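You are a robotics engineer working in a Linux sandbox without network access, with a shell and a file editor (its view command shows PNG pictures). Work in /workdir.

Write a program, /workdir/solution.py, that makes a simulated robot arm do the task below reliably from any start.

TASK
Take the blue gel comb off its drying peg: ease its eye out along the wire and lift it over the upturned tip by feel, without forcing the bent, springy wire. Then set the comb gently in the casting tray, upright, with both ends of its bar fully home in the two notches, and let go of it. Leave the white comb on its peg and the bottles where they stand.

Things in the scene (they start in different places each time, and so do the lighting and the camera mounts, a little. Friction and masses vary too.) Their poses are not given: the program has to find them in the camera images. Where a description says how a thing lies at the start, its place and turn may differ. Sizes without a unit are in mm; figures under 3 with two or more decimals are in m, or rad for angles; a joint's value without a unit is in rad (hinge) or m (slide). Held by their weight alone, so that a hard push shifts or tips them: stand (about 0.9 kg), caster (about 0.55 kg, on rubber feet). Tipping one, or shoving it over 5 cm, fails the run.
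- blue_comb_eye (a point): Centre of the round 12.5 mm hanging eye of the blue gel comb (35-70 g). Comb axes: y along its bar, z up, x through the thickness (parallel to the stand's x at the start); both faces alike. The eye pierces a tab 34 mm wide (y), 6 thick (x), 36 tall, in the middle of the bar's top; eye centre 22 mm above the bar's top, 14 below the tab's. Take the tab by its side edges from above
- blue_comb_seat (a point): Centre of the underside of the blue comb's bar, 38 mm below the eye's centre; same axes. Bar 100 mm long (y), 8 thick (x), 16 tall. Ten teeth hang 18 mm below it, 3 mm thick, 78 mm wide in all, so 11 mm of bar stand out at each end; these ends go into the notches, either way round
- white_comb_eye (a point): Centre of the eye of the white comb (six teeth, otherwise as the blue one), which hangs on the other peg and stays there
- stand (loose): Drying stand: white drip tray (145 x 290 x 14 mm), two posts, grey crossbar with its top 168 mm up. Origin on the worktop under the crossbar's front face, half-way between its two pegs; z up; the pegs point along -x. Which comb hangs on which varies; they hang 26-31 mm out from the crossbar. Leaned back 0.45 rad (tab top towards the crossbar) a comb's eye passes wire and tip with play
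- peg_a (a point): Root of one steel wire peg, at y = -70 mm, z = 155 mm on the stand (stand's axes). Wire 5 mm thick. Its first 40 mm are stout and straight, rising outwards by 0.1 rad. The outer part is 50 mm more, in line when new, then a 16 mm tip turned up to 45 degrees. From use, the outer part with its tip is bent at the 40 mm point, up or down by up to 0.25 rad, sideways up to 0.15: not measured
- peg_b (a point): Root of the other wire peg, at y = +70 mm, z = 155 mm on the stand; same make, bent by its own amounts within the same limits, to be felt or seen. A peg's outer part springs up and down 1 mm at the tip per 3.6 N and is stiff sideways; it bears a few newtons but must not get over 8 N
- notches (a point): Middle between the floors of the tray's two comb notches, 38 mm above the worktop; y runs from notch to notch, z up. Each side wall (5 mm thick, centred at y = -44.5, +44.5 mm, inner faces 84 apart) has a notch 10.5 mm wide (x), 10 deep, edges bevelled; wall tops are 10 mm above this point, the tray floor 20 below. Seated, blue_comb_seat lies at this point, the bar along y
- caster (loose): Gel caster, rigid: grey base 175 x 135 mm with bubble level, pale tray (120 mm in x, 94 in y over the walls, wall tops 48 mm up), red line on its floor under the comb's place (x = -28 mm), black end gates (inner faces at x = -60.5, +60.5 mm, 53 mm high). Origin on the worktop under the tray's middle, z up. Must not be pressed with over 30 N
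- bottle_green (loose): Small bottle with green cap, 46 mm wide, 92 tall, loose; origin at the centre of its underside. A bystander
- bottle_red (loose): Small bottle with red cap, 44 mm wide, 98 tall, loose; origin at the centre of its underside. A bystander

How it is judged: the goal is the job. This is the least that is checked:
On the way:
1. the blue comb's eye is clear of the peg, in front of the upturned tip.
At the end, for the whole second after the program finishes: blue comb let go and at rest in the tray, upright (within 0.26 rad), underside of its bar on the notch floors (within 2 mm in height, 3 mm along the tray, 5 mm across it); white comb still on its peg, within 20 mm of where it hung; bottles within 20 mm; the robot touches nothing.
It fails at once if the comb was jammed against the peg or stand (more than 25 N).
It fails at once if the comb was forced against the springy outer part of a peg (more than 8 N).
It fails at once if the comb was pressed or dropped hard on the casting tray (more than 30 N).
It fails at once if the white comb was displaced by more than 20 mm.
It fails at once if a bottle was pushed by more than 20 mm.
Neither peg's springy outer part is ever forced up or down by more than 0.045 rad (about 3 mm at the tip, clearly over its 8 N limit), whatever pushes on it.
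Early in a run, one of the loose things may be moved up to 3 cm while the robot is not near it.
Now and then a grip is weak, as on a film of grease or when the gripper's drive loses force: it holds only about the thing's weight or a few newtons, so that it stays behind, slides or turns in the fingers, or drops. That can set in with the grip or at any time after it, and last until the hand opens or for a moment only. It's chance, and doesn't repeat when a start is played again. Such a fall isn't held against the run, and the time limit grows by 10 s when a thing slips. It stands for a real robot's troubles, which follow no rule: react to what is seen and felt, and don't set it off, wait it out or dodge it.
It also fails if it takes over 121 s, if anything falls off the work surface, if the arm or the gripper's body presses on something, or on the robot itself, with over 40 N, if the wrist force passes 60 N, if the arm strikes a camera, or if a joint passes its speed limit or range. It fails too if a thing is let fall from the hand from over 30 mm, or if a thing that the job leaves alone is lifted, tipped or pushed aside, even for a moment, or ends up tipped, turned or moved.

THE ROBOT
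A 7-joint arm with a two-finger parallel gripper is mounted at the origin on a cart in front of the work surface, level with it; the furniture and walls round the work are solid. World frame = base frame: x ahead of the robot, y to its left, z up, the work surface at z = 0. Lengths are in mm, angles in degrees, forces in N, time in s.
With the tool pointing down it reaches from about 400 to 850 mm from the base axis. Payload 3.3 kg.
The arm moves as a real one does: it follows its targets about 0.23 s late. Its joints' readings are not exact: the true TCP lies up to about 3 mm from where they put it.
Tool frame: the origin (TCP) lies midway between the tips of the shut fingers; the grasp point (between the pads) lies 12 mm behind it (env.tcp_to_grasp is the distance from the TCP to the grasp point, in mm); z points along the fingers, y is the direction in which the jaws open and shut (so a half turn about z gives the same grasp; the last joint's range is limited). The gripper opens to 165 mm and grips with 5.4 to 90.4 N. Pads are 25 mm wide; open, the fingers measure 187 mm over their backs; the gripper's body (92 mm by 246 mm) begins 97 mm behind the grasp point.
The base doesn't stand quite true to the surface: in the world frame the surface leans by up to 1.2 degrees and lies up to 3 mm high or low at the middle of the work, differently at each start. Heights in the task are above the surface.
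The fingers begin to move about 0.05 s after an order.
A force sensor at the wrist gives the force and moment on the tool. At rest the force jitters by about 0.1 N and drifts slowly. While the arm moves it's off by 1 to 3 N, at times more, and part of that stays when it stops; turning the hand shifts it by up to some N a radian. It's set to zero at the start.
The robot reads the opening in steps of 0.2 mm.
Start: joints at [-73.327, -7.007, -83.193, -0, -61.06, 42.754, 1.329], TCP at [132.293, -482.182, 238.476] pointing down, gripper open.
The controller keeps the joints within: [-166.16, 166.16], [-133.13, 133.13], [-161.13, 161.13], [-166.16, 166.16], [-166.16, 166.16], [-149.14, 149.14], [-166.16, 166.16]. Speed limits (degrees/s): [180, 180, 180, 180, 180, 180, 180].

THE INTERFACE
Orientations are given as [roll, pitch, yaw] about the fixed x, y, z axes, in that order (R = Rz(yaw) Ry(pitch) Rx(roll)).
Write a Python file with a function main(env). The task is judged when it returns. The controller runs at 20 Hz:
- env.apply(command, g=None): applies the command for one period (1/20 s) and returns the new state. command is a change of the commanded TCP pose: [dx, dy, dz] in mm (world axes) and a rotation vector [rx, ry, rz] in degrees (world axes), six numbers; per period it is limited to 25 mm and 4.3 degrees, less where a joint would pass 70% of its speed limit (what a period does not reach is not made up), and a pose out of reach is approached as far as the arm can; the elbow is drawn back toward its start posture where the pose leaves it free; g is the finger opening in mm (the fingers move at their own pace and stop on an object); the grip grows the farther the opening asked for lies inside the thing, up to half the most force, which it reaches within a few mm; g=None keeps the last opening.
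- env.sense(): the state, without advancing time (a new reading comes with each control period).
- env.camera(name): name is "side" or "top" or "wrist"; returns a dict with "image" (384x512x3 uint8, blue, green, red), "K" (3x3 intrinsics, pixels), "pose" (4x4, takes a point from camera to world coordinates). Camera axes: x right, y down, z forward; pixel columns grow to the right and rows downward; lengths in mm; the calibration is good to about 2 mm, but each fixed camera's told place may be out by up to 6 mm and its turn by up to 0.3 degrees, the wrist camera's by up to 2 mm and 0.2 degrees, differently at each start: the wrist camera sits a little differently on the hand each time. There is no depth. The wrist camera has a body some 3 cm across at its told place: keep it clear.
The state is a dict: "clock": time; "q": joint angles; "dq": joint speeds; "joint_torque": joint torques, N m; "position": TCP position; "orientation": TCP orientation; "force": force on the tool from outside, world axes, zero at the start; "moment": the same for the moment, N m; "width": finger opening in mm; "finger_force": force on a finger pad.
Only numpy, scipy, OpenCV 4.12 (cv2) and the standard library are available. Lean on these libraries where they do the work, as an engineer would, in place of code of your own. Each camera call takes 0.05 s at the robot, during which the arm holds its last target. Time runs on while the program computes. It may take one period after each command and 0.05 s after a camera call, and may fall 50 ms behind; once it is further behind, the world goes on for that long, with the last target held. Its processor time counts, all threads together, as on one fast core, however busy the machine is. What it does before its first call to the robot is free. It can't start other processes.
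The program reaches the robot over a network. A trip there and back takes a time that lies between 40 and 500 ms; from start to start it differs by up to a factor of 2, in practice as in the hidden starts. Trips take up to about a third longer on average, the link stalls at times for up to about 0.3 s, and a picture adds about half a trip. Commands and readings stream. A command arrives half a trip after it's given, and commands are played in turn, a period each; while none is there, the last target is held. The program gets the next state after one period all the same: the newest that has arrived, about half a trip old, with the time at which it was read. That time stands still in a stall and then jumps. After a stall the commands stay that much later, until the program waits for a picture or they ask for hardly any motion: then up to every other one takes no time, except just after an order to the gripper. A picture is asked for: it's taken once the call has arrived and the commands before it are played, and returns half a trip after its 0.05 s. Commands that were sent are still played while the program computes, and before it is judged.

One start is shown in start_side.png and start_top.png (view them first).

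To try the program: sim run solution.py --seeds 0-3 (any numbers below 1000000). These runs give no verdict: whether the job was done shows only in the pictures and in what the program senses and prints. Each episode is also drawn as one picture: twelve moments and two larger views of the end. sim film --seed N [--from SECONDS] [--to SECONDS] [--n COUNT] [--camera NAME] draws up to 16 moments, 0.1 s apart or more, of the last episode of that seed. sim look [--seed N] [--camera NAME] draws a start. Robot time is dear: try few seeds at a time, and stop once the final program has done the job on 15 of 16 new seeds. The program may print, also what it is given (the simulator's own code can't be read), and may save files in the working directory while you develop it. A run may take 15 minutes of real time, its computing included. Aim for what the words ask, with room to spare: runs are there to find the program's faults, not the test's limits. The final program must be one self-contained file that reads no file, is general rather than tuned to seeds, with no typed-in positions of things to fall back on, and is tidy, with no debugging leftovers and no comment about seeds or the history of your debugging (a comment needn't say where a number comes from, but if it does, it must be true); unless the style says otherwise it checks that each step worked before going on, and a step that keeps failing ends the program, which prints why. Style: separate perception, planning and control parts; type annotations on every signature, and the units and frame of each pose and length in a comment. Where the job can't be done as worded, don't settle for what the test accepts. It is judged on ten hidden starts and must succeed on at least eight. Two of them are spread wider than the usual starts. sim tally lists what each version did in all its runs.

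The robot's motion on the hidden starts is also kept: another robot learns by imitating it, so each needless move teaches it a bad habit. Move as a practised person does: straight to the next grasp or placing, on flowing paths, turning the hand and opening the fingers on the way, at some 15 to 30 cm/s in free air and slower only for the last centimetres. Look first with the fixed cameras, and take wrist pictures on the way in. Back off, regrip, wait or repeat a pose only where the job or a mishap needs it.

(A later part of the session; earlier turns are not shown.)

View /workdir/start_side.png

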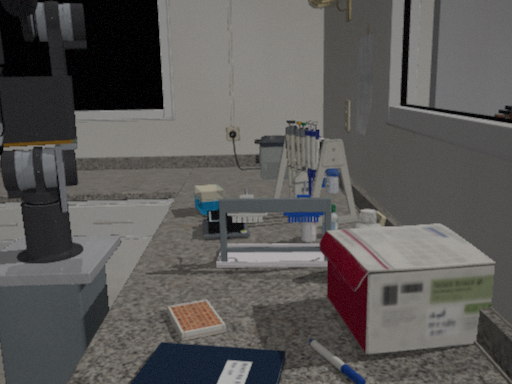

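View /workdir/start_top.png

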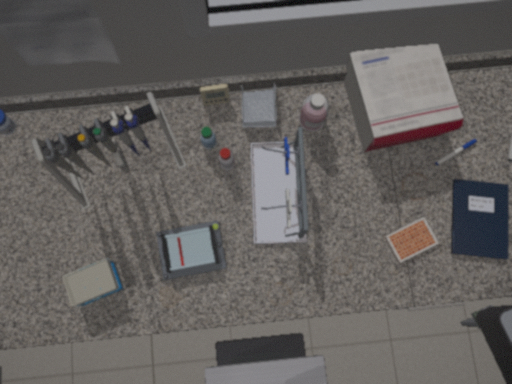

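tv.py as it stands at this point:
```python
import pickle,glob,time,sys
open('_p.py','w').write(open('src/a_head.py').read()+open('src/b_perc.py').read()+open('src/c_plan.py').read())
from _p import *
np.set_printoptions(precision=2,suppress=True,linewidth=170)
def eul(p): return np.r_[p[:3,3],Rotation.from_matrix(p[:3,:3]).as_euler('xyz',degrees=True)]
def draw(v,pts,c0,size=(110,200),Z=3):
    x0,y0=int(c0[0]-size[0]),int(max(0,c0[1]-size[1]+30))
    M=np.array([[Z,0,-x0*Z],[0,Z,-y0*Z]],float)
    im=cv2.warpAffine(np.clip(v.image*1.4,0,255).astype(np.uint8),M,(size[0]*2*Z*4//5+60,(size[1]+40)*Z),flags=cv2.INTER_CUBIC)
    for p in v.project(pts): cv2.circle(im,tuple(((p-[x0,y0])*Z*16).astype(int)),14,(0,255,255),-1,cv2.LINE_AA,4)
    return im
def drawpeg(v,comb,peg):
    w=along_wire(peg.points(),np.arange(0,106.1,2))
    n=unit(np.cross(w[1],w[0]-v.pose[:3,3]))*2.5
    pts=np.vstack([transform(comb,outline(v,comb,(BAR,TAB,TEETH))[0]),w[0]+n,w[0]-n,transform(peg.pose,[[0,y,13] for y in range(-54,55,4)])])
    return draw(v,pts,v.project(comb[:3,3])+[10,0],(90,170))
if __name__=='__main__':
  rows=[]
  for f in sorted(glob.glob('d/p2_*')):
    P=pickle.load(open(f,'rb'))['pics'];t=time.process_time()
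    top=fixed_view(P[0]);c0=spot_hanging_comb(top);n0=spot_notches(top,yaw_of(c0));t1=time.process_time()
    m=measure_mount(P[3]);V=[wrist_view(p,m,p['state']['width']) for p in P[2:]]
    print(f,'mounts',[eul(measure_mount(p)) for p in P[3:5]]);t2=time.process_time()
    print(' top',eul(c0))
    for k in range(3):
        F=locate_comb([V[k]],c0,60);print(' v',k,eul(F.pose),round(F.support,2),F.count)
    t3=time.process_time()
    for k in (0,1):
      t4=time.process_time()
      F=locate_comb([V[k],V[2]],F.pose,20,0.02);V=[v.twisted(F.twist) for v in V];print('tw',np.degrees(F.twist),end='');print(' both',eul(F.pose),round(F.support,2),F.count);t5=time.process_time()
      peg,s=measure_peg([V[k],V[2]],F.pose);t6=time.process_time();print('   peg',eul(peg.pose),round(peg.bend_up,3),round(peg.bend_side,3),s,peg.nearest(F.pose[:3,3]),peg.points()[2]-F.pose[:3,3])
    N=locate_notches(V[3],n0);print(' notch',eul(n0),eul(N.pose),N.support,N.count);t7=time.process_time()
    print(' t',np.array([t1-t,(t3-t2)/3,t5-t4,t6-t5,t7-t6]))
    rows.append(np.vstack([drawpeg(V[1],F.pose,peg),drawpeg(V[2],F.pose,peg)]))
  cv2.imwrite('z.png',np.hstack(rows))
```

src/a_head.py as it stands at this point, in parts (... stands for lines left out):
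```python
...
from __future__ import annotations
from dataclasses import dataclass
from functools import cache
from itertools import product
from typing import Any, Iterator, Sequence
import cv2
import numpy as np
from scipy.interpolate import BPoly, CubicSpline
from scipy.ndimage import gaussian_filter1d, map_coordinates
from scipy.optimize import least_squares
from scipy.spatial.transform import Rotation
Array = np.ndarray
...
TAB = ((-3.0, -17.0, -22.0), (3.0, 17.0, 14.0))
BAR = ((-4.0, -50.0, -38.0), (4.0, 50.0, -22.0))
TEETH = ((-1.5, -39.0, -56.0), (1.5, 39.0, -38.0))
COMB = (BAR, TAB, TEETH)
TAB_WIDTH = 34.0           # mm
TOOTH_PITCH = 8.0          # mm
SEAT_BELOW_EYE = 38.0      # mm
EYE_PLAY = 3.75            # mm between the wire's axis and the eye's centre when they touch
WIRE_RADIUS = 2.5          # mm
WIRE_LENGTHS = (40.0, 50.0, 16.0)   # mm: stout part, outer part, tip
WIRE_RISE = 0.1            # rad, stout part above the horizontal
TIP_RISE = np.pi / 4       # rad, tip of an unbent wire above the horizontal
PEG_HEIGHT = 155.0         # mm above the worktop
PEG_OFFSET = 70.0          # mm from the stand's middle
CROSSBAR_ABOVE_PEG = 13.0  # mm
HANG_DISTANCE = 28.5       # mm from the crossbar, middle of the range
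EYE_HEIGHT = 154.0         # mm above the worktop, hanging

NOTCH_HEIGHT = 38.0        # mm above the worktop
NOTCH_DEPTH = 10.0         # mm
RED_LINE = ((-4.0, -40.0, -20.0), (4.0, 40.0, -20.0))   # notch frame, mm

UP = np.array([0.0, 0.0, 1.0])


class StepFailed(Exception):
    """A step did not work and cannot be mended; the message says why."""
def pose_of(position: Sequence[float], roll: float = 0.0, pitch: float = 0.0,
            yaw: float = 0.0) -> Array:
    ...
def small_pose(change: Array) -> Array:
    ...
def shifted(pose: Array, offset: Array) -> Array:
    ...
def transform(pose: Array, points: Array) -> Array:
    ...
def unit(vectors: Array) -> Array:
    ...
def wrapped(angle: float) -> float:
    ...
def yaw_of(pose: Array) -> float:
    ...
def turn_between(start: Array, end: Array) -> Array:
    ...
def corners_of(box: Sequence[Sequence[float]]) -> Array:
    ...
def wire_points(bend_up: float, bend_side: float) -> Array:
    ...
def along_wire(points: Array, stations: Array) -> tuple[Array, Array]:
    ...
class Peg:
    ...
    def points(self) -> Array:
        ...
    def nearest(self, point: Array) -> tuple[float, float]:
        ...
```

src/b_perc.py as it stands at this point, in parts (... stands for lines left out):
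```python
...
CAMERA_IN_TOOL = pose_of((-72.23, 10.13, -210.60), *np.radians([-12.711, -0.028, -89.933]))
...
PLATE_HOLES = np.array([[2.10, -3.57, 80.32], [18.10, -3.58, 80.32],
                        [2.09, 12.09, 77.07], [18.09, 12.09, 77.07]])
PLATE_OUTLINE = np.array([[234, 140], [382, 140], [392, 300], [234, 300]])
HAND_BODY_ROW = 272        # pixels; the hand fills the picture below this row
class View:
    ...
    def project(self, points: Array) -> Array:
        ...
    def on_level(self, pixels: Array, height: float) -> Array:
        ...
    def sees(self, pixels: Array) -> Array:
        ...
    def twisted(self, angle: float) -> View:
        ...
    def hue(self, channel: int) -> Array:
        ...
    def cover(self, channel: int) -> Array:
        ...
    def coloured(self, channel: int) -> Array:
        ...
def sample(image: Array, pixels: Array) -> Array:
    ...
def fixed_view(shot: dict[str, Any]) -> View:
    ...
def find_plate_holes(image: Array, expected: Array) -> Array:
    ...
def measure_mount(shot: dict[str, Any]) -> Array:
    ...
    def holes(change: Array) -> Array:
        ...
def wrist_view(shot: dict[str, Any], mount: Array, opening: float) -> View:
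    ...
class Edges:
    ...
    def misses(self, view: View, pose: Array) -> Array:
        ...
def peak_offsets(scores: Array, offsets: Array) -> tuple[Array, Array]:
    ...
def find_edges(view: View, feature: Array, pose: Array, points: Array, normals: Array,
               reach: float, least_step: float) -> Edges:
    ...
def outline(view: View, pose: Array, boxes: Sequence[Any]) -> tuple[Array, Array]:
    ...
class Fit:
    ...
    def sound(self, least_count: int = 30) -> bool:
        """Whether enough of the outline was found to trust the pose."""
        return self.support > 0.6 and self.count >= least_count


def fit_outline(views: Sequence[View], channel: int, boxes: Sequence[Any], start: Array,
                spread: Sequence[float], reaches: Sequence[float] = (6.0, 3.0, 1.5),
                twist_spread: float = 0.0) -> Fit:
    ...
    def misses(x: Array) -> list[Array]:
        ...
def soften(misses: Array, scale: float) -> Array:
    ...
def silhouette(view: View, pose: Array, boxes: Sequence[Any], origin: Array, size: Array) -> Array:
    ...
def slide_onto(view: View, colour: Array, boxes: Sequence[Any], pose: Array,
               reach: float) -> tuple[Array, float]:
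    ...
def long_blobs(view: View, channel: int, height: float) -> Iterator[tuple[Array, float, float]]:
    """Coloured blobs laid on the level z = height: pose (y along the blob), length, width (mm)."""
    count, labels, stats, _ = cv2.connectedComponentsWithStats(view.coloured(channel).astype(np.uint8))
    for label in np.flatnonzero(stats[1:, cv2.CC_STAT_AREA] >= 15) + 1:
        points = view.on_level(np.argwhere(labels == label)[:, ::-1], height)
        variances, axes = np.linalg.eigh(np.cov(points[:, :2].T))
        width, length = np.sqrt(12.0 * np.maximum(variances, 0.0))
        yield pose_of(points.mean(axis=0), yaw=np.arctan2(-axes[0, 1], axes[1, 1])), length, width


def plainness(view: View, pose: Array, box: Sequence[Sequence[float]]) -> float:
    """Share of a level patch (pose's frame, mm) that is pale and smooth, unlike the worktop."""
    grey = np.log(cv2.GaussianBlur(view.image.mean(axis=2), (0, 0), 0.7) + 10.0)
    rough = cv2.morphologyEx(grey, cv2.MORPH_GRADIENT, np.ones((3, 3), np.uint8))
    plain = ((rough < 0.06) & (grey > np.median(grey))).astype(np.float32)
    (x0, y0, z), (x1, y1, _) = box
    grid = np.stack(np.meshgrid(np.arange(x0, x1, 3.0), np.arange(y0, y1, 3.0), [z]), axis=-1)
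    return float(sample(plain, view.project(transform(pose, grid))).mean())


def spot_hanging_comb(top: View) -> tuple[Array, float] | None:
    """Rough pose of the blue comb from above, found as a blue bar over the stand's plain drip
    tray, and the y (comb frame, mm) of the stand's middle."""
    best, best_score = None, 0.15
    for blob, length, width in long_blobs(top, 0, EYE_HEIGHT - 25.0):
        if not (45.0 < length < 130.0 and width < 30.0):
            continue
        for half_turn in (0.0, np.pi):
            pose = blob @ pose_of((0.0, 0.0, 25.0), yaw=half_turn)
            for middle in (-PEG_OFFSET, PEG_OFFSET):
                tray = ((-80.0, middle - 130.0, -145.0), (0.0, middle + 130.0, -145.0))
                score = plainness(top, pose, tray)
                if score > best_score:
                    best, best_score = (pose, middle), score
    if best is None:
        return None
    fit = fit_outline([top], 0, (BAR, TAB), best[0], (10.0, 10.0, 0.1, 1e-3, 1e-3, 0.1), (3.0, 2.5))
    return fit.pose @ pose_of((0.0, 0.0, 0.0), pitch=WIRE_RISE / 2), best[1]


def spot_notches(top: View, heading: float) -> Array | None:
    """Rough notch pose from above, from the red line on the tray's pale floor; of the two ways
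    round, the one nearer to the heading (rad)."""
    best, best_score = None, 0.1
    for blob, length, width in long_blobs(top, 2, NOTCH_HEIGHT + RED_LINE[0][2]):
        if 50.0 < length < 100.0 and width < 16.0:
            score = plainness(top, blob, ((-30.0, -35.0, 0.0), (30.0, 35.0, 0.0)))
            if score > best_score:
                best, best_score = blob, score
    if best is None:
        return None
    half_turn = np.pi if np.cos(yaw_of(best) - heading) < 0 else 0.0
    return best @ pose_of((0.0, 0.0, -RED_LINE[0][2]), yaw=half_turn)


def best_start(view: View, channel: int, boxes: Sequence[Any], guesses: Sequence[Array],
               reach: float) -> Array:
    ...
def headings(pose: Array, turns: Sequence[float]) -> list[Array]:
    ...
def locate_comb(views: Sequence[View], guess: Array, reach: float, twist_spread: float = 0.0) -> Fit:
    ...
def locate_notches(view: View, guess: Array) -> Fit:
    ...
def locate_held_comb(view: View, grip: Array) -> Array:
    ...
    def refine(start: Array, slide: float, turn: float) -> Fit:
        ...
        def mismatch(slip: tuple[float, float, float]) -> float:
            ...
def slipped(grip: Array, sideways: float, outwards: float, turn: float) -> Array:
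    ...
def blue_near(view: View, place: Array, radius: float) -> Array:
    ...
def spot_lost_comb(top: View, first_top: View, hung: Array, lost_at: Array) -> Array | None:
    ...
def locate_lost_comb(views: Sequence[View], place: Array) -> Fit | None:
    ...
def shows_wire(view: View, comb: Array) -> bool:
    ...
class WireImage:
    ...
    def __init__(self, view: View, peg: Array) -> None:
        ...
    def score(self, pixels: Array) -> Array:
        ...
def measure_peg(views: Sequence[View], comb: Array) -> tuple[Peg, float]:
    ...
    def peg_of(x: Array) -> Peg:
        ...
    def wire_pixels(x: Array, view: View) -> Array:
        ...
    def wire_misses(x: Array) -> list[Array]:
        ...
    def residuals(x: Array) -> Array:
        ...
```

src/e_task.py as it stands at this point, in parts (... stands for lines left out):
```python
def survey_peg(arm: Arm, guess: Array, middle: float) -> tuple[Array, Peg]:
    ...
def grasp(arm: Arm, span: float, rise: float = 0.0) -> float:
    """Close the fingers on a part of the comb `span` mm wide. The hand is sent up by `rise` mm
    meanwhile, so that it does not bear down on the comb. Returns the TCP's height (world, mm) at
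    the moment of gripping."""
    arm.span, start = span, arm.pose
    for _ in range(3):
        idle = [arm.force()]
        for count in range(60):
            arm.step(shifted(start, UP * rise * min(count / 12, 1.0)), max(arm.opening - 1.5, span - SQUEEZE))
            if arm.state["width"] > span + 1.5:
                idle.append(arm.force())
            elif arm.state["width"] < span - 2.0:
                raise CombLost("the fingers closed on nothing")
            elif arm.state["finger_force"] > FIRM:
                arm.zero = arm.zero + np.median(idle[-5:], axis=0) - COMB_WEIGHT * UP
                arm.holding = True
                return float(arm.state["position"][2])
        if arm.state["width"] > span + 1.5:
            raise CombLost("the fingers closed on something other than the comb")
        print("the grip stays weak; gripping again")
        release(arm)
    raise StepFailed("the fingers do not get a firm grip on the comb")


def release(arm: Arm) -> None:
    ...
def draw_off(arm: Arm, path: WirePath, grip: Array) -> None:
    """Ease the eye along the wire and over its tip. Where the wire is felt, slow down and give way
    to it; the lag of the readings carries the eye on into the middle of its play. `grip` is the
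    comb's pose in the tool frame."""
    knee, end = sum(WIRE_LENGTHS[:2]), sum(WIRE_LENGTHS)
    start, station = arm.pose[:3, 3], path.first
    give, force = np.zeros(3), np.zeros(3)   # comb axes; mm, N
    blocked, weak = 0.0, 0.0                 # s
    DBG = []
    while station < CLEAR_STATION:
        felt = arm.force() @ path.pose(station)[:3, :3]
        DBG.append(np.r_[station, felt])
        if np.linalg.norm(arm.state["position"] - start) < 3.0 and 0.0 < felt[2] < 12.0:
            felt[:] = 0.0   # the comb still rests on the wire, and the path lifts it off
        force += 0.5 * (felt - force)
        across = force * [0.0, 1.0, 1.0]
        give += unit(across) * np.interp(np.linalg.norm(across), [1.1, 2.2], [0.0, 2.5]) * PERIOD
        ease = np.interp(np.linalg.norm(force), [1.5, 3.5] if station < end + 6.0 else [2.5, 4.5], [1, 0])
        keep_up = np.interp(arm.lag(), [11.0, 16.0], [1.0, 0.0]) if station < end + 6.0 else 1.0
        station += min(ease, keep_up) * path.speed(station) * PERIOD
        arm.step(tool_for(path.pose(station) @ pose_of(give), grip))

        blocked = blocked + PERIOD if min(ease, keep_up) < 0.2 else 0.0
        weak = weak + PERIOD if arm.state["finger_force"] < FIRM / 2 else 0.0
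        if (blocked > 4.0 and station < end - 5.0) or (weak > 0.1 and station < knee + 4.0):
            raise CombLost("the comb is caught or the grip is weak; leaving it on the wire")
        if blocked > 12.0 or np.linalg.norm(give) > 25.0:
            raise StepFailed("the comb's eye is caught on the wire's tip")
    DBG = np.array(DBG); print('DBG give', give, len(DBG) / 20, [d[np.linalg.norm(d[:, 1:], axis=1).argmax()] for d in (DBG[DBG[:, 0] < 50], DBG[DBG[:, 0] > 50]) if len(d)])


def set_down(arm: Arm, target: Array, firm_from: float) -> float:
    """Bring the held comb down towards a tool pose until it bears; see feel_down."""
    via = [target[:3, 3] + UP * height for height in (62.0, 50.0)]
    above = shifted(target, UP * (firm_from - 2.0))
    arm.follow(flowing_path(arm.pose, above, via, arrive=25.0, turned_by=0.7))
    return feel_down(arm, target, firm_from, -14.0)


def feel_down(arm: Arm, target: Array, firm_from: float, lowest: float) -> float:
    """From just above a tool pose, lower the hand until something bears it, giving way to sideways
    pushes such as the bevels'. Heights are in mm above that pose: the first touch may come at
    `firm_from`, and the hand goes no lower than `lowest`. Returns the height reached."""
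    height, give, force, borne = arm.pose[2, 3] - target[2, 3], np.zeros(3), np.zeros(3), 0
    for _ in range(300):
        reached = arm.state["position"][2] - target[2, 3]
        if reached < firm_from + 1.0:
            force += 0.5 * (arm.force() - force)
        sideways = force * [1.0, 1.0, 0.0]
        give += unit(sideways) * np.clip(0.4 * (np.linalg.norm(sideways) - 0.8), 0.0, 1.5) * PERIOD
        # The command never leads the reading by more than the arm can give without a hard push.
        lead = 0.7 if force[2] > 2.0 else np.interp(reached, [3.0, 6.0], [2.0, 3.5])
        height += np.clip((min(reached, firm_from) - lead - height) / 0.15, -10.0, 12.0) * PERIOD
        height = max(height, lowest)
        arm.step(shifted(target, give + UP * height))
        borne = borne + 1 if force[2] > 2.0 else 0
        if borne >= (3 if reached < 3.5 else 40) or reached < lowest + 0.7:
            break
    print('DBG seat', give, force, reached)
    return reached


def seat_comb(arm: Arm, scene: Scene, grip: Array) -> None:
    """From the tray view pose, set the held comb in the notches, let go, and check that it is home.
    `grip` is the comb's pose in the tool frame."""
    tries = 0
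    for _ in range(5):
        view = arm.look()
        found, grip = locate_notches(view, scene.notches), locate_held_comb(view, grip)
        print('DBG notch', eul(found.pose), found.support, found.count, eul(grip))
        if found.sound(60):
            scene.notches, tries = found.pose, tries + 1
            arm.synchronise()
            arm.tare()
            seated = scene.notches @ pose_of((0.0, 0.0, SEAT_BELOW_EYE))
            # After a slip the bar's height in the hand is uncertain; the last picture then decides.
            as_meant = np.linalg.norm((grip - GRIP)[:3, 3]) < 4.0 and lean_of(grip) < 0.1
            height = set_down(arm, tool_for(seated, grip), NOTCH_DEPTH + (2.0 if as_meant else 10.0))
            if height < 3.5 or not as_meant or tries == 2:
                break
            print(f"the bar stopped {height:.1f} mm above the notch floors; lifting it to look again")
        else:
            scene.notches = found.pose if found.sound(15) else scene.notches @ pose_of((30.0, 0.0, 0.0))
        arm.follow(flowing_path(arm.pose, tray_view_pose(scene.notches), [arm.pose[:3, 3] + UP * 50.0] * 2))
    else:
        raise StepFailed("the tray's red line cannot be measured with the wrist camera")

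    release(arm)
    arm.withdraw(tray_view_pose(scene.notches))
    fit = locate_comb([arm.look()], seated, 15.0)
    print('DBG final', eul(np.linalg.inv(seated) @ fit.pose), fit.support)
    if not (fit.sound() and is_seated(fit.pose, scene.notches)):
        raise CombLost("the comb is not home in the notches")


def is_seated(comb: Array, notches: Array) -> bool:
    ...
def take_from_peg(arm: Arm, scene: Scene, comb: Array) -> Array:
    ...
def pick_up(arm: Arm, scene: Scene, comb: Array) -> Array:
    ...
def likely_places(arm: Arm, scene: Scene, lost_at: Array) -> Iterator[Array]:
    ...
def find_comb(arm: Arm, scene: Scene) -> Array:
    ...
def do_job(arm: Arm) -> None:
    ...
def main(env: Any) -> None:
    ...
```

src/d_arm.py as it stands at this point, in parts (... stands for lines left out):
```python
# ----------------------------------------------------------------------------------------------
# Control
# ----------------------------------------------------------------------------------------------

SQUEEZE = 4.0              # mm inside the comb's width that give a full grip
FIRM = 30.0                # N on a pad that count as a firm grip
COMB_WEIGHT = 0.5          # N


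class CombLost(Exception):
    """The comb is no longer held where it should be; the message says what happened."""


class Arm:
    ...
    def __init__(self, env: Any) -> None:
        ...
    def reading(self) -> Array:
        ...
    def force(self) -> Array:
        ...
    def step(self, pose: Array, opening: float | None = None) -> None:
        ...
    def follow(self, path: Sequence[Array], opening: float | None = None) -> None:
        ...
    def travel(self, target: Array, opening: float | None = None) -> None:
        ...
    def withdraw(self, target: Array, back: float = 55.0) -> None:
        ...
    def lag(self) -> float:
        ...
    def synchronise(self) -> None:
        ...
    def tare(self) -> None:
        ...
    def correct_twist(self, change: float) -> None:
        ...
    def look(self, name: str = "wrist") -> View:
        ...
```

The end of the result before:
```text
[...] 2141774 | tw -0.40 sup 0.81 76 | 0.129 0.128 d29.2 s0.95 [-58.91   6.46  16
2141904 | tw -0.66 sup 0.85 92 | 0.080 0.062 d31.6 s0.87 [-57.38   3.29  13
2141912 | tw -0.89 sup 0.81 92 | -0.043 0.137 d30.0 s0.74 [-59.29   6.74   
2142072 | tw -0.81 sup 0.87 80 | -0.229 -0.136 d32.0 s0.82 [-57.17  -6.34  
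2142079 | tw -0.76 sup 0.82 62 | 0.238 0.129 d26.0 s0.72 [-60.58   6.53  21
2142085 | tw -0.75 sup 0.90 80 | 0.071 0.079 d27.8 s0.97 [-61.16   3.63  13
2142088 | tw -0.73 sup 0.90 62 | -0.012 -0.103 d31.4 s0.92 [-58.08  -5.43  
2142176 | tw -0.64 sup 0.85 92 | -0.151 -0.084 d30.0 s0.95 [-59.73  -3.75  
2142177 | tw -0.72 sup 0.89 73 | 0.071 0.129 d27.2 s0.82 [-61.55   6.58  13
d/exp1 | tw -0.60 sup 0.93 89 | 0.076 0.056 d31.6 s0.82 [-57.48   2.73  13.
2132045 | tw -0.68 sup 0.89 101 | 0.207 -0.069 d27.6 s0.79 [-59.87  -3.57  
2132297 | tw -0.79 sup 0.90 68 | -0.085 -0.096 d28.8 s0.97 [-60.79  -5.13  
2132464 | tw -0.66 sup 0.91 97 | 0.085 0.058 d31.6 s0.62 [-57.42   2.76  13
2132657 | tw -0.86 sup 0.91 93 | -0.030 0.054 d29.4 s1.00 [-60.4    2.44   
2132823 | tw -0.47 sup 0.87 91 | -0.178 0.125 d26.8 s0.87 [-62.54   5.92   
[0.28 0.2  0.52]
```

```bash
cd /workdir; python3 - <<'E'
s=open('src/a_head.py').read()
s=s.replace("((-4.0, -40.0, -20.0), (4.0, 40.0, -20.0))   # notch frame, mm","((-3.8, -39.75, -20.0), (3.8, 39.75, -20.0))   # as pictures show it; notch frame, mm");open('src/a_head.py','w').write(s)
s=open('src/b_perc.py').read()
s=s.replace("self.support > 0.6","self.support > 0.55");open('src/b_perc.py','w').write(s)
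s=open('src/e_task.py').read()
a=s.index("    arm.span, start = span, arm.pose");b=s.index("        print(\"the grip stays weak")
s=s[:a]+'''    arm.span, start = span, arm.pose
    for _ in range(3):
        idle, open_at = [], np.inf   # forces (N) and the last time (s) with the fingers still open
        for count in range(80):
            arm.step(shifted(start, UP * rise * min(count / 12, 1.0)),
                     max(arm.opening - 1.5, span - SQUEEZE))
            if arm.state["width"] > span + 1.5:
                idle.append(arm.force())
                open_at = arm.state["clock"]
            elif arm.state["width"] < span - 2.0:
                raise CombLost("the fingers closed on nothing")
            elif idle and arm.state["finger_force"] > FIRM:
                arm.zero = arm.zero + np.median(idle[-5:], axis=0) - COMB_WEIGHT * UP
                arm.holding = True
                return float(arm.state["position"][2])
            elif arm.state["clock"] > open_at + 0.7:
                break
        else:
            raise CombLost("the fingers closed on something other than the comb")
'''+s[b:]
s=s.replace('''        ease = np.interp(np.linalg.norm(force), [1.5, 3.5] if station < end + 6.0 else [2.5, 4.5], [1, 0])
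        keep_up = np.interp(arm.lag(), [11.0, 16.0], [1.0, 0.0]) if station < end + 6.0 else 1.0
        station += min(ease, keep_up) * path.speed(station) * PERIOD
''','''        # Leaning shifts the sensor's zero mostly along the wire, so that part counts for less.
        pace = np.interp(np.linalg.norm(force * [0.5, 1.0, 1.0]), [1.5, 3.5], [1.0, 0.0])
        if station < end + 6.0:
            pace = min(pace, np.interp(arm.lag(), [11.0, 16.0], [1.0, 0.0]))
        station += pace * path.speed(station) * PERIOD
''').replace("if min(ease, keep_up) < 0.2","if pace < 0.2")
s=s.replace("    DBG = []\n","    hardest = 0.0                            # N, on the springy outer part\n").replace("        DBG.append(np.r_[station, felt])\n","")
s=s.replace("        across = force *","        if scene_station(arm) > WIRE_LENGTHS[0]:\n            hardest = max(hardest, np.linalg.norm(force))\n        across = force *".replace("scene_station(arm)","station"))
a=s.index("    DBG = np.array(DBG)");b=s.index("def set_down")
s=s[:a]+'    print(f"comb drawn off the peg; most force felt {hardest:.1f} N")\n\n\n'+s[b:]
a=s.index("    height, give, force, borne = arm.pose");b=s.index("def seat_comb")
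s=s[:a]+'''    height, give, borne = arm.pose[2, 3] - target[2, 3], np.zeros(3), 0
    idle, force = np.zeros(3), np.zeros(3)   # world axes, N
    for _ in range(400):
        reached = arm.state["position"][2] - target[2, 3]
        if reached > firm_from + 1.0:
            idle += 0.15 * (np.clip(arm.force(), -2.0, 2.0) - idle)
        else:
            force += 0.5 * (arm.force() - idle - force)
        sideways = force * [1.0, 1.0, 0.0]
        give += unit(sideways) * np.clip(0.4 * (np.linalg.norm(sideways) - 0.8), 0.0, 1.5) * PERIOD
        # The command never leads the reading by more than the arm can give without a hard push.
        lead = 0.6 if force[2] > TOUCH else np.interp(reached, [3.0, 7.0], [1.7, 3.5])
        speed = np.clip((min(reached, firm_from) - lead - height) / 0.15, -10.0, 12.0)
        height = max(height + speed * PERIOD, lowest)
        arm.step(shifted(target, give + UP * height))
        borne = borne + 1 if force[2] > TOUCH else 0
        if borne >= (3 if reached < HOME else 40) or reached < lowest + 0.7:
            break
    return reached


'''+s[b:]
s=s.replace("if height < 3.5 or","if height < HOME or")
open('src/e_task.py','w').write(s)
s=open('src/d_arm.py').read()
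s=s.replace("COMB_WEIGHT =","TOUCH = 1.8                # N that count as bearing on something\nHOME = 4.5                 # mm above the expected seat within which a touch is the notch floor\nCOMB_WEIGHT =",1)
open('src/d_arm.py','w').write(s)
E
mkdir -p t; for s in $(seq 100 219); do f=$(sim look --seed $s --camera top | cut -d' ' -f2); mv $f t/$s.png; done
cat > tt.py <<'E'
from tv import *
d=pickle.load(open(glob.glob('d/probe_*')[0],'rb'))['top'];ims=[];A=[]
for s in range(100,220):
    v=fixed_view(dict(d,image=cv2.imread(f't/{s}.png')));r=spot_hanging_comb(v)
    if r is None: print(s,'no comb');continue
    c,m=r;n=spot_notches(v,yaw_of(c))
    if n is None: print(s,'no notch');continue
    sc=[plainness(v,c@pose_of((0,0,0),pitch=-.05,yaw=h),((-80.,k-130.,-145.),(0.,k+130.,-145.))) for h,k in ((0,m),(0,-m),(np.pi,70),(np.pi,-70))]
    A.append([s,*c[:2,3],np.degrees(yaw_of(c)),*n[:2,3],np.degrees(yaw_of(n)),sc[0],sc[0]-sc[1],sc[0]-max(sc[2:]),plainness(v,n,((-30.0, -35.0, -20), (30.0, 35.0, -20)))])
A=np.array(A);print(A.min(0),A.max(0),sep='\n');print(A[np.argsort(A[:,7])[:4]],A[np.argsort(A[:,8])[:4]],A[np.argsort(A[:,10])[:4]],sep='\n')
E
python3 tt.py
```

```text
[ 100.    376.17 -261.79 -107.07  361.34   93.88 -111.83    0.21   -0.08    0.15    0.5 ]
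[219.   718.42 -18.72 -74.71 639.   314.43 -68.16   0.88   0.44   0.69   0.58]
[[ 212.    644.4  -172.1   -85.9   532.2   158.5  -101.83    0.21   -0.08    0.16    0.54]
 [ 206.    456.23 -208.5   -89.26  365.46  207.03  -81.11    0.33    0.06    0.15    0.55]
 [ 179.    444.81 -125.95 -100.35  455.95  179.08  -81.15    0.36    0.01    0.19    0.54]
 [ 193.    663.02 -109.78 -101.4   498.27  184.42  -89.82    0.37    0.14    0.24    0.56]]
[[ 212.    644.4  -172.1   -85.9   532.2   158.5  -101.83    0.21   -0.08    0.16    0.54]
 [ 178.    395.86 -202.46  -84.45  468.87  247.37  -96.55    0.61    0.      0.31    0.54]
 [ 179.    444.81 -125.95 -100.35  455.95  179.08  -81.15    0.36    0.01    0.19    0.54]
 [ 206.    456.23 -208.5   -89.26  365.46  207.03  -81.11    0.33    0.06    0.15    0.55]]
[[ 161.    517.24 -211.6   -92.6   431.14  215.39  -87.85    0.6     0.27    0.5     0.5 ]
 [ 162.    625.34 -243.62  -83.19  514.96  269.85 -108.56    0.65    0.29    0.49    0.5 ]
 [ 163.    646.65 -221.84  -83.    532.99  227.89 -107.93    0.7     0.31    0.57    0.51]
 [ 156.    529.86 -227.27 -104.13  502.34   99.18 -108.77    0.75    0.34    0.44    0.52]]
```

```bash
cd /workdir; cat > tt2.py <<'E'
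from tv import *
d=pickle.load(open(glob.glob('d/probe_*')[0],'rb'))['top'];A=[];ims={}
for s in range(100,220):
    v=fixed_view(dict(d,image=cv2.imread(f't/{s}.png')));c,m=spot_hanging_comb(v);c=pose_of(c[:3,3],yaw=yaw_of(c))
    g=np.log(cv2.GaussianBlur(v.image.mean(2),(0,0),.7)+10);r=cv2.morphologyEx(g,cv2.MORPH_GRADIENT,np.ones((3,3),np.uint8))
    # roughness that has no direction: smaller eigenvalue of the structure tensor
    e=np.sqrt(np.maximum(cv2.cornerMinEigenVal(g,3),0));row=[s,c[0,3],m]
    for sg in (np.sign(m),-np.sign(m)):
        G=v.project(transform(c,np.stack(np.meshgrid(np.arange(-80,0,3.),sg*np.arange(90,200,3.),[-145.]),-1)))
        row+=[sample(g,G).mean()-np.median(g),(sample(r,G)<.06).mean(),np.median(sample(e,G))*100]
    A.append(row);ims[s]=cv2.resize(v.image[100:320,200:400].astype(np.uint8),None,fx=2,fy=2,interpolation=cv2.INTER_CUBIC)
A=np.array(A);print(A.min(0),A.max(0),sep='\n')
for k in (3,4,5):
    D=(A[:,k]-A[:,k+3])*(1 if k<5 else -1);print(A[np.argsort(D)[:3]])
cv2.imwrite('z.png',np.hstack([ims[k] for k in (212,178,179,206)]))
E
python3 tt2.py
```

View /workdir/z.png

```text
[100.   376.17 -70.     0.01   0.21   0.19  -0.31   0.06   0.48]
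[219.   718.42  70.     0.49   0.86   2.35   0.42   0.71   3.3 ]
[[178.   395.86 -70.     0.06   0.7    0.56   0.42   0.53   0.59]
 [212.   644.4   70.     0.01   0.21   2.35   0.13   0.28   1.93]
 [179.   444.81 -70.     0.06   0.42   2.13   0.15   0.33   1.8 ]]
[[212.   644.4   70.     0.01   0.21   2.35   0.13   0.28   1.93]
 [168.   708.63 -70.     0.28   0.62   0.33   0.08   0.56   0.7 ]
 [179.   444.81 -70.     0.06   0.42   2.13   0.15   0.33   1.8 ]]
[[212.   644.4   70.     0.01   0.21   2.35   0.13   0.28   1.93]
 [179.   444.81 -70.     0.06   0.42   2.13   0.15   0.33   1.8 ]
 [178.   395.86 -70.     0.06   0.7    0.56   0.42   0.53   0.59]]
```

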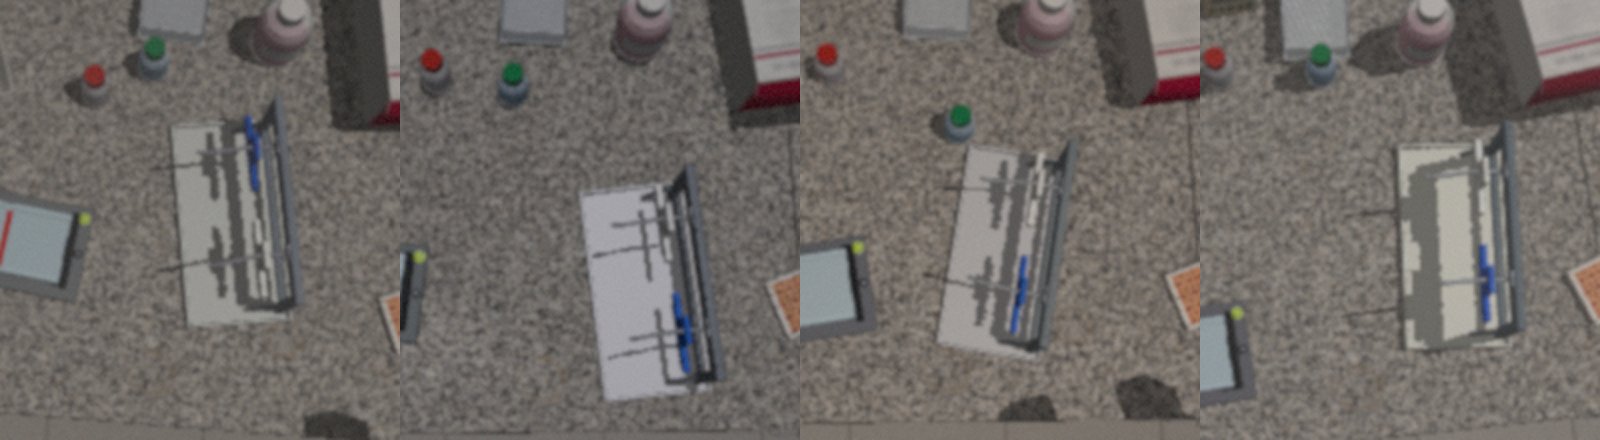

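```bash
cd /workdir; python3 - <<'E'
s=open('src/b_perc.py').read()
a=s.index('def plainness(');b=s.index('def spot_notches(')
s=s[:a]+'''def patch_mean(view: View, image: Array, pose: Array, box: Sequence[Sequence[float]]) -> float:
    """Mean of a one-channel image over a level patch (pose's frame, mm)."""
    (x0, y0, z), (x1, y1, _) = box
    grid = np.stack(np.meshgrid(np.arange(x0, x1, 3.0), np.arange(y0, y1, 3.0), [z]), axis=-1)
    return float(sample(image, view.project(transform(pose, grid))).mean())


def plain_places(view: View) -> Array:
    """One where the picture is pale and smooth, unlike the speckled worktop; zero elsewhere."""
    grey = np.log(cv2.GaussianBlur(view.image.mean(axis=2), (0, 0), 0.7) + 10.0)
    rough = cv2.morphologyEx(grey, cv2.MORPH_GRADIENT, np.ones((3, 3), np.uint8))
    return ((rough < 0.06) & (grey > np.median(grey))).astype(np.float32)


def spot_hanging_comb(top: View) -> tuple[Array, float] | None:
    """Rough pose of the blue comb from above, and the y (comb frame, mm) of the stand's middle.
    The comb is a blue bar with the plain drip tray before it and the cool grey crossbar behind."""
    plain, hue = plain_places(top), top.hue(0)
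    cool = np.clip((hue - np.median(hue)) / 8.0, 0.0, 1.0)
    best, best_score = None, 0.35
    for blob, length, width in long_blobs(top, 0, EYE_HEIGHT - 25.0):
        if not (45.0 < length < 130.0 and width < 30.0):
            continue
        for half_turn, middle in product((0.0, np.pi), (-PEG_OFFSET, PEG_OFFSET)):
            pose = blob @ pose_of((0.0, 0.0, 25.0), yaw=half_turn)
            near, far = middle - 130.0, middle + 130.0
            score = (patch_mean(top, plain, pose, ((-80.0, near, -145.0), (0.0, far, -145.0)))
                     + patch_mean(top, cool, pose, ((24.0, near, 14.0), (44.0, far, 14.0))))
            if score > best_score:
                best, best_score = (pose, middle), score
    if best is None:
        return None
    fit = fit_outline([top], 0, (BAR, TAB), best[0], (10.0, 10.0, 0.1, 1e-3, 1e-3, 0.1), (3.0, 2.5))
    return fit.pose @ pose_of((0.0, 0.0, 0.0), pitch=WIRE_RISE / 2), best[1]


'''+s[b:]
s=s.replace("    best, best_score = None, 0.1\n","    plain, best, best_score = plain_places(top), None, 0.1\n").replace("plainness(top, blob,","patch_mean(top, plain, blob,")
open('src/b_perc.py','w').write(s)
E
cat > tt.py <<'E'
from tv import *
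d=pickle.load(open(glob.glob('d/probe_*')[0],'rb'))['top'];A=[]
for s in range(100,220):
    v=fixed_view(dict(d,image=cv2.imread(f't/{s}.png')));plain,hue=plain_places(v),v.hue(0);cool=np.clip((hue-np.median(hue))/8,0,1);S=[]
    for blob,l,w in long_blobs(v,0,129):
        if 45<l<130 and w<30:
            for h,m in product((0,np.pi),(-70,70)):
                p=blob@pose_of((0,0,25),yaw=h);S.append((patch_mean(v,plain,p,((-80,m-130,-145),(0,m+130,-145)))+patch_mean(v,cool,p,((24,m-130,14),(44,m+130,14))),*p[:2,3],np.degrees(yaw_of(p)),m))
    S.sort(reverse=True);o=[x for x in S if abs(x[1]-S[0][1])+abs(x[2]-S[0][2])>20];fl=[x for x in S if abs(x[3]-S[0][3])>90 and x not in o]
    A.append([s,*S[0],S[0][0]-S[1][0],S[0][0]-fl[0][0],o[0][0] if o else 0,S[0][1]+S[0][4],S[0][0]-(o[0][0] if o else 0)]);assert spot_notches(v,-1.57) is not None
A=np.array(A);print(A.min(0),A.max(0),A[np.argsort(A[:,6])[:5]],A[np.argsort(A[:,10])[:3]],A[[112,78,79]],sep='\n')
E
python3 tt.py
```

```text
[ 100.      0.42  376.32 -262.93 -107.33  -70.      0.01    0.07    0.    435.66    0.16]
[219.     1.68 714.66 -18.71 -75.25  70.     0.91   1.36   0.9  715.69   1.68]
[[ 212.      0.42  645.69 -173.89  -77.2    70.      0.01    0.07    0.    715.69    0.42]
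 [ 130.      1.06  593.89 -236.18  -93.08  -70.      0.16    0.73    0.9   523.89    0.16]
 [ 138.      0.63  668.86 -218.53  -86.62  -70.      0.17    0.31    0.    598.86    0.63]
 [ 100.      0.71  600.72 -209.08  -89.28  -70.      0.2     0.29    0.    530.72    0.71]
 [ 178.      1.18  395.13 -203.48  -84.85   70.      0.28    0.63    0.    465.13    1.18]]
[[ 130.      1.06  593.89 -236.18  -93.08  -70.      0.16    0.73    0.9   523.89    0.16]
 [ 145.      1.14  458.98  -85.93  -78.94   70.      0.36    0.67    0.78  528.98    0.36]
 [ 212.      0.42  645.69 -173.89  -77.2    70.      0.01    0.07    0.    715.69    0.42]]
[[ 212.      0.42  645.69 -173.89  -77.2    70.      0.01    0.07    0.    715.69    0.42]
 [ 178.      1.18  395.13 -203.48  -84.85   70.      0.28    0.63    0.    465.13    1.18]
 [ 179.      1.03  443.76 -126.   -100.82   70.      0.3     0.56    0.    513.76    1.03]]
```

```bash
cd /workdir; cat > tt.py <<'E'
from tv import *
d=pickle.load(open(glob.glob('d/probe_*')[0],'rb'))['top'];A=[];O=[];B=[]
for s in range(100,220):
    v=fixed_view(dict(d,image=cv2.imread(f't/{s}.png')));plain,hue=plain_places(v),v.hue(0);cool=np.clip((hue-np.median(hue))/8,0,1);S=[]
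    for blob,l,w in long_blobs(v,0,129):
        if 45<l<130 and w<30:
            F=fit_outline([v],0,(BAR,TAB),blob@pose_of((0,0,25)),(10.0, 10.0, 0.1, 1e-3, 1e-3, 0.2),(4,3,2.5))
            for h,m in product((0,np.pi),(-70,70)):
                p=F.pose@pose_of((0,0,0),yaw=h);a,b=patch_mean(v,plain,p,((-80,m-130,-145),(0,m+130,-145))),patch_mean(v,cool,p,((24,m-130,14),(44,m+130,14)));S.append(((a*b)**.5,*p[:2,3],np.degrees(yaw_of(p)),m,a,b,l,w,F.support))
    S.sort(reverse=True);o=[x for x in S if abs(x[1]-S[0][1])+abs(x[2]-S[0][2])>20];fl=[x for x in S if abs(x[3]-S[0][3])>90 and x not in o]
    A.append([s,*S[0],S[0][0]-S[1][0],S[0][0]-fl[0][0],S[0][1]+S[0][4]])
    if o: O.append([s,*o[0],S[0][0]])
A=np.array(A);O=np.array(O);print(A.min(0),A.max(0),A[np.argsort(A[:,11])[:5]],len(O),O[np.argsort(-O[:,1])[:8]],sep='\n')
E
python3 tt.py
```

```text
[ 100.      0.43  376.02 -261.75 -107.05  -70.      0.29    0.41   51.83    6.6     0.45    0.13    0.24  435.35]
[219.     0.85 717.66 -18.72 -74.72  70.     0.88   0.91 102.19  19.3    1.     0.45   0.71 650.59]
[[ 179.      0.5   444.79 -125.94 -100.34   70.      0.35    0.72   88.39   10.2     0.84    0.13    0.28  514.79]
 [ 130.      0.53  592.58 -234.77  -92.21  -70.      0.47    0.6    88.72   17.49    0.79    0.16    0.39  522.58]
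 [ 212.      0.43  644.03 -172.11  -86.18  -70.      0.29    0.62   53.61   12.03    0.45    0.17    0.3   574.03]
 [ 206.      0.48  456.23 -208.5   -89.24   70.      0.33    0.69   87.72   14.61    0.89    0.18    0.38  526.23]
 [ 193.      0.45  663.36 -109.84 -101.3   -70.      0.37    0.54   56.66    8.24    0.78    0.18    0.24  593.36]]
46
[[ 160.      0.44  500.01 -530.75 -124.94  -70.      0.28    0.68   57.01   22.49    0.23    0.69]
 [ 150.      0.41  457.17 -523.72 -126.65  -70.      0.27    0.62   45.69   29.06    0.23    0.74]
 [ 175.      0.39  479.96 -541.73 -127.5   -70.      0.22    0.7    47.6    25.73    0.25    0.71]
 [ 130.      0.37  548.27 -493.53 -101.13  -70.      0.22    0.64   50.36   20.07    0.4     0.53]
 [ 103.      0.36  384.95 -476.16 -101.6    70.      0.2     0.65   47.34   16.03    0.3     0.68]
 [ 168.      0.36  428.97 -491.91 -103.18   70.      0.19    0.69   68.44   23.13    0.43    0.76]
 [ 109.      0.33  450.57 -541.4  -148.22  -70.      0.18    0.6    54.27   28.72    0.07    0.81]
 [ 161.      0.32  558.77 -504.    -97.31  -70.      0.15    0.66   89.1    28.93    0.4     0.67]]
```

```bash
cd /workdir; python3 - <<'E'
s=open('src/b_perc.py').read()
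a=s.index('    best, best_score = None, 0.35');b=s.index('def spot_notches(')
s=s[:a]+'''    best, best_score = None, 0.15
    for blob, length, width in long_blobs(top, 0, EYE_HEIGHT - 25.0):
        if not (35.0 < length < 130.0 and width < 30.0):
            continue
        start = best_start(top, 0, (BAR, TAB), [blob @ pose_of((0.0, 0.0, 25.0))], 30.0)
        fit = fit_outline([top], 0, (BAR, TAB), start, (10.0, 10.0, 0.1, 1e-3, 1e-3, 0.2), (4.0, 3.0, 2.5))
        for half_turn, middle in product((0.0, np.pi), (-PEG_OFFSET, PEG_OFFSET)):
            pose = fit.pose @ pose_of((0.0, 0.0, 0.0), yaw=half_turn)
            near, far = middle - 130.0, middle + 130.0
            tray = patch_mean(top, plain, pose, ((-80.0, near, -145.0), (0.0, far, -145.0)))
            crossbar = patch_mean(top, cool, pose, ((24.0, near, 14.0), (44.0, far, 14.0)))
            score = np.sqrt(tray * crossbar * fit.support)
            if score > best_score:
                best, best_score = (pose @ pose_of((0.0, 0.0, 0.0), pitch=WIRE_RISE / 2), middle), score
    return best


'''+s[b:]
s=s.replace('''    count, labels, stats, _ = cv2.connectedComponentsWithStats(view.coloured(channel).astype(np.uint8))
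''','''    mask = cv2.morphologyEx(view.coloured(channel).astype(np.uint8), cv2.MORPH_CLOSE, np.ones((3, 3)))
    _, labels, stats, _ = cv2.connectedComponentsWithStats(mask)
''')
open('src/b_perc.py','w').write(s)
E
for s in $(seq 220 319); do f=$(sim look --seed $s --camera top | cut -d' ' -f2); mv $f t/$s.png; done
cat > tt.py <<'E'
from tv import *
d=pickle.load(open(glob.glob('d/probe_*')[0],'rb'))['top'];A=[];ims=[]
for s in range(100,320):
    v=fixed_view(dict(d,image=cv2.imread(f't/{s}.png')));t=time.process_time();c,m=spot_hanging_comb(v);n=spot_notches(v,yaw_of(c));t=time.process_time()-t
    A.append([s,*transform(c,[28,m,0])[:2],np.degrees(yaw_of(c)),*n[:2,3],np.degrees(yaw_of(n)),t])
    im=v.image.astype(np.uint8);cv2.polylines(im,[v.project(transform(c,[[-90,m-145,-145],[-90,m+145,-145],[55,m+145,-145],[55,m-145,-145]])).astype(np.int32)],True,(0,255,255));cv2.circle(im,v.project(n[:3,3]-UP*20).astype(int),4,(0,255,0));ims.append(cv2.resize(im[110:320,120:390],(135,105),interpolation=cv2.INTER_AREA))
A=np.array(A);print(A.min(0),A.max(0),sep='\n');ims+=[ims[0]*0]*4
cv2.imwrite('z.png',np.vstack([np.hstack(ims[k:k+16]) for k in range(0,224,16)]))
E
OMP_NUM_THREADS=1 python3 tt.py
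```

View /workdir/z.png

```text
[ 100.    432.08 -309.65 -108.57  348.96   63.26 -111.85    0.08]
[319.   652.64 -44.15 -74.09 639.   337.1  -68.16   0.28]
```

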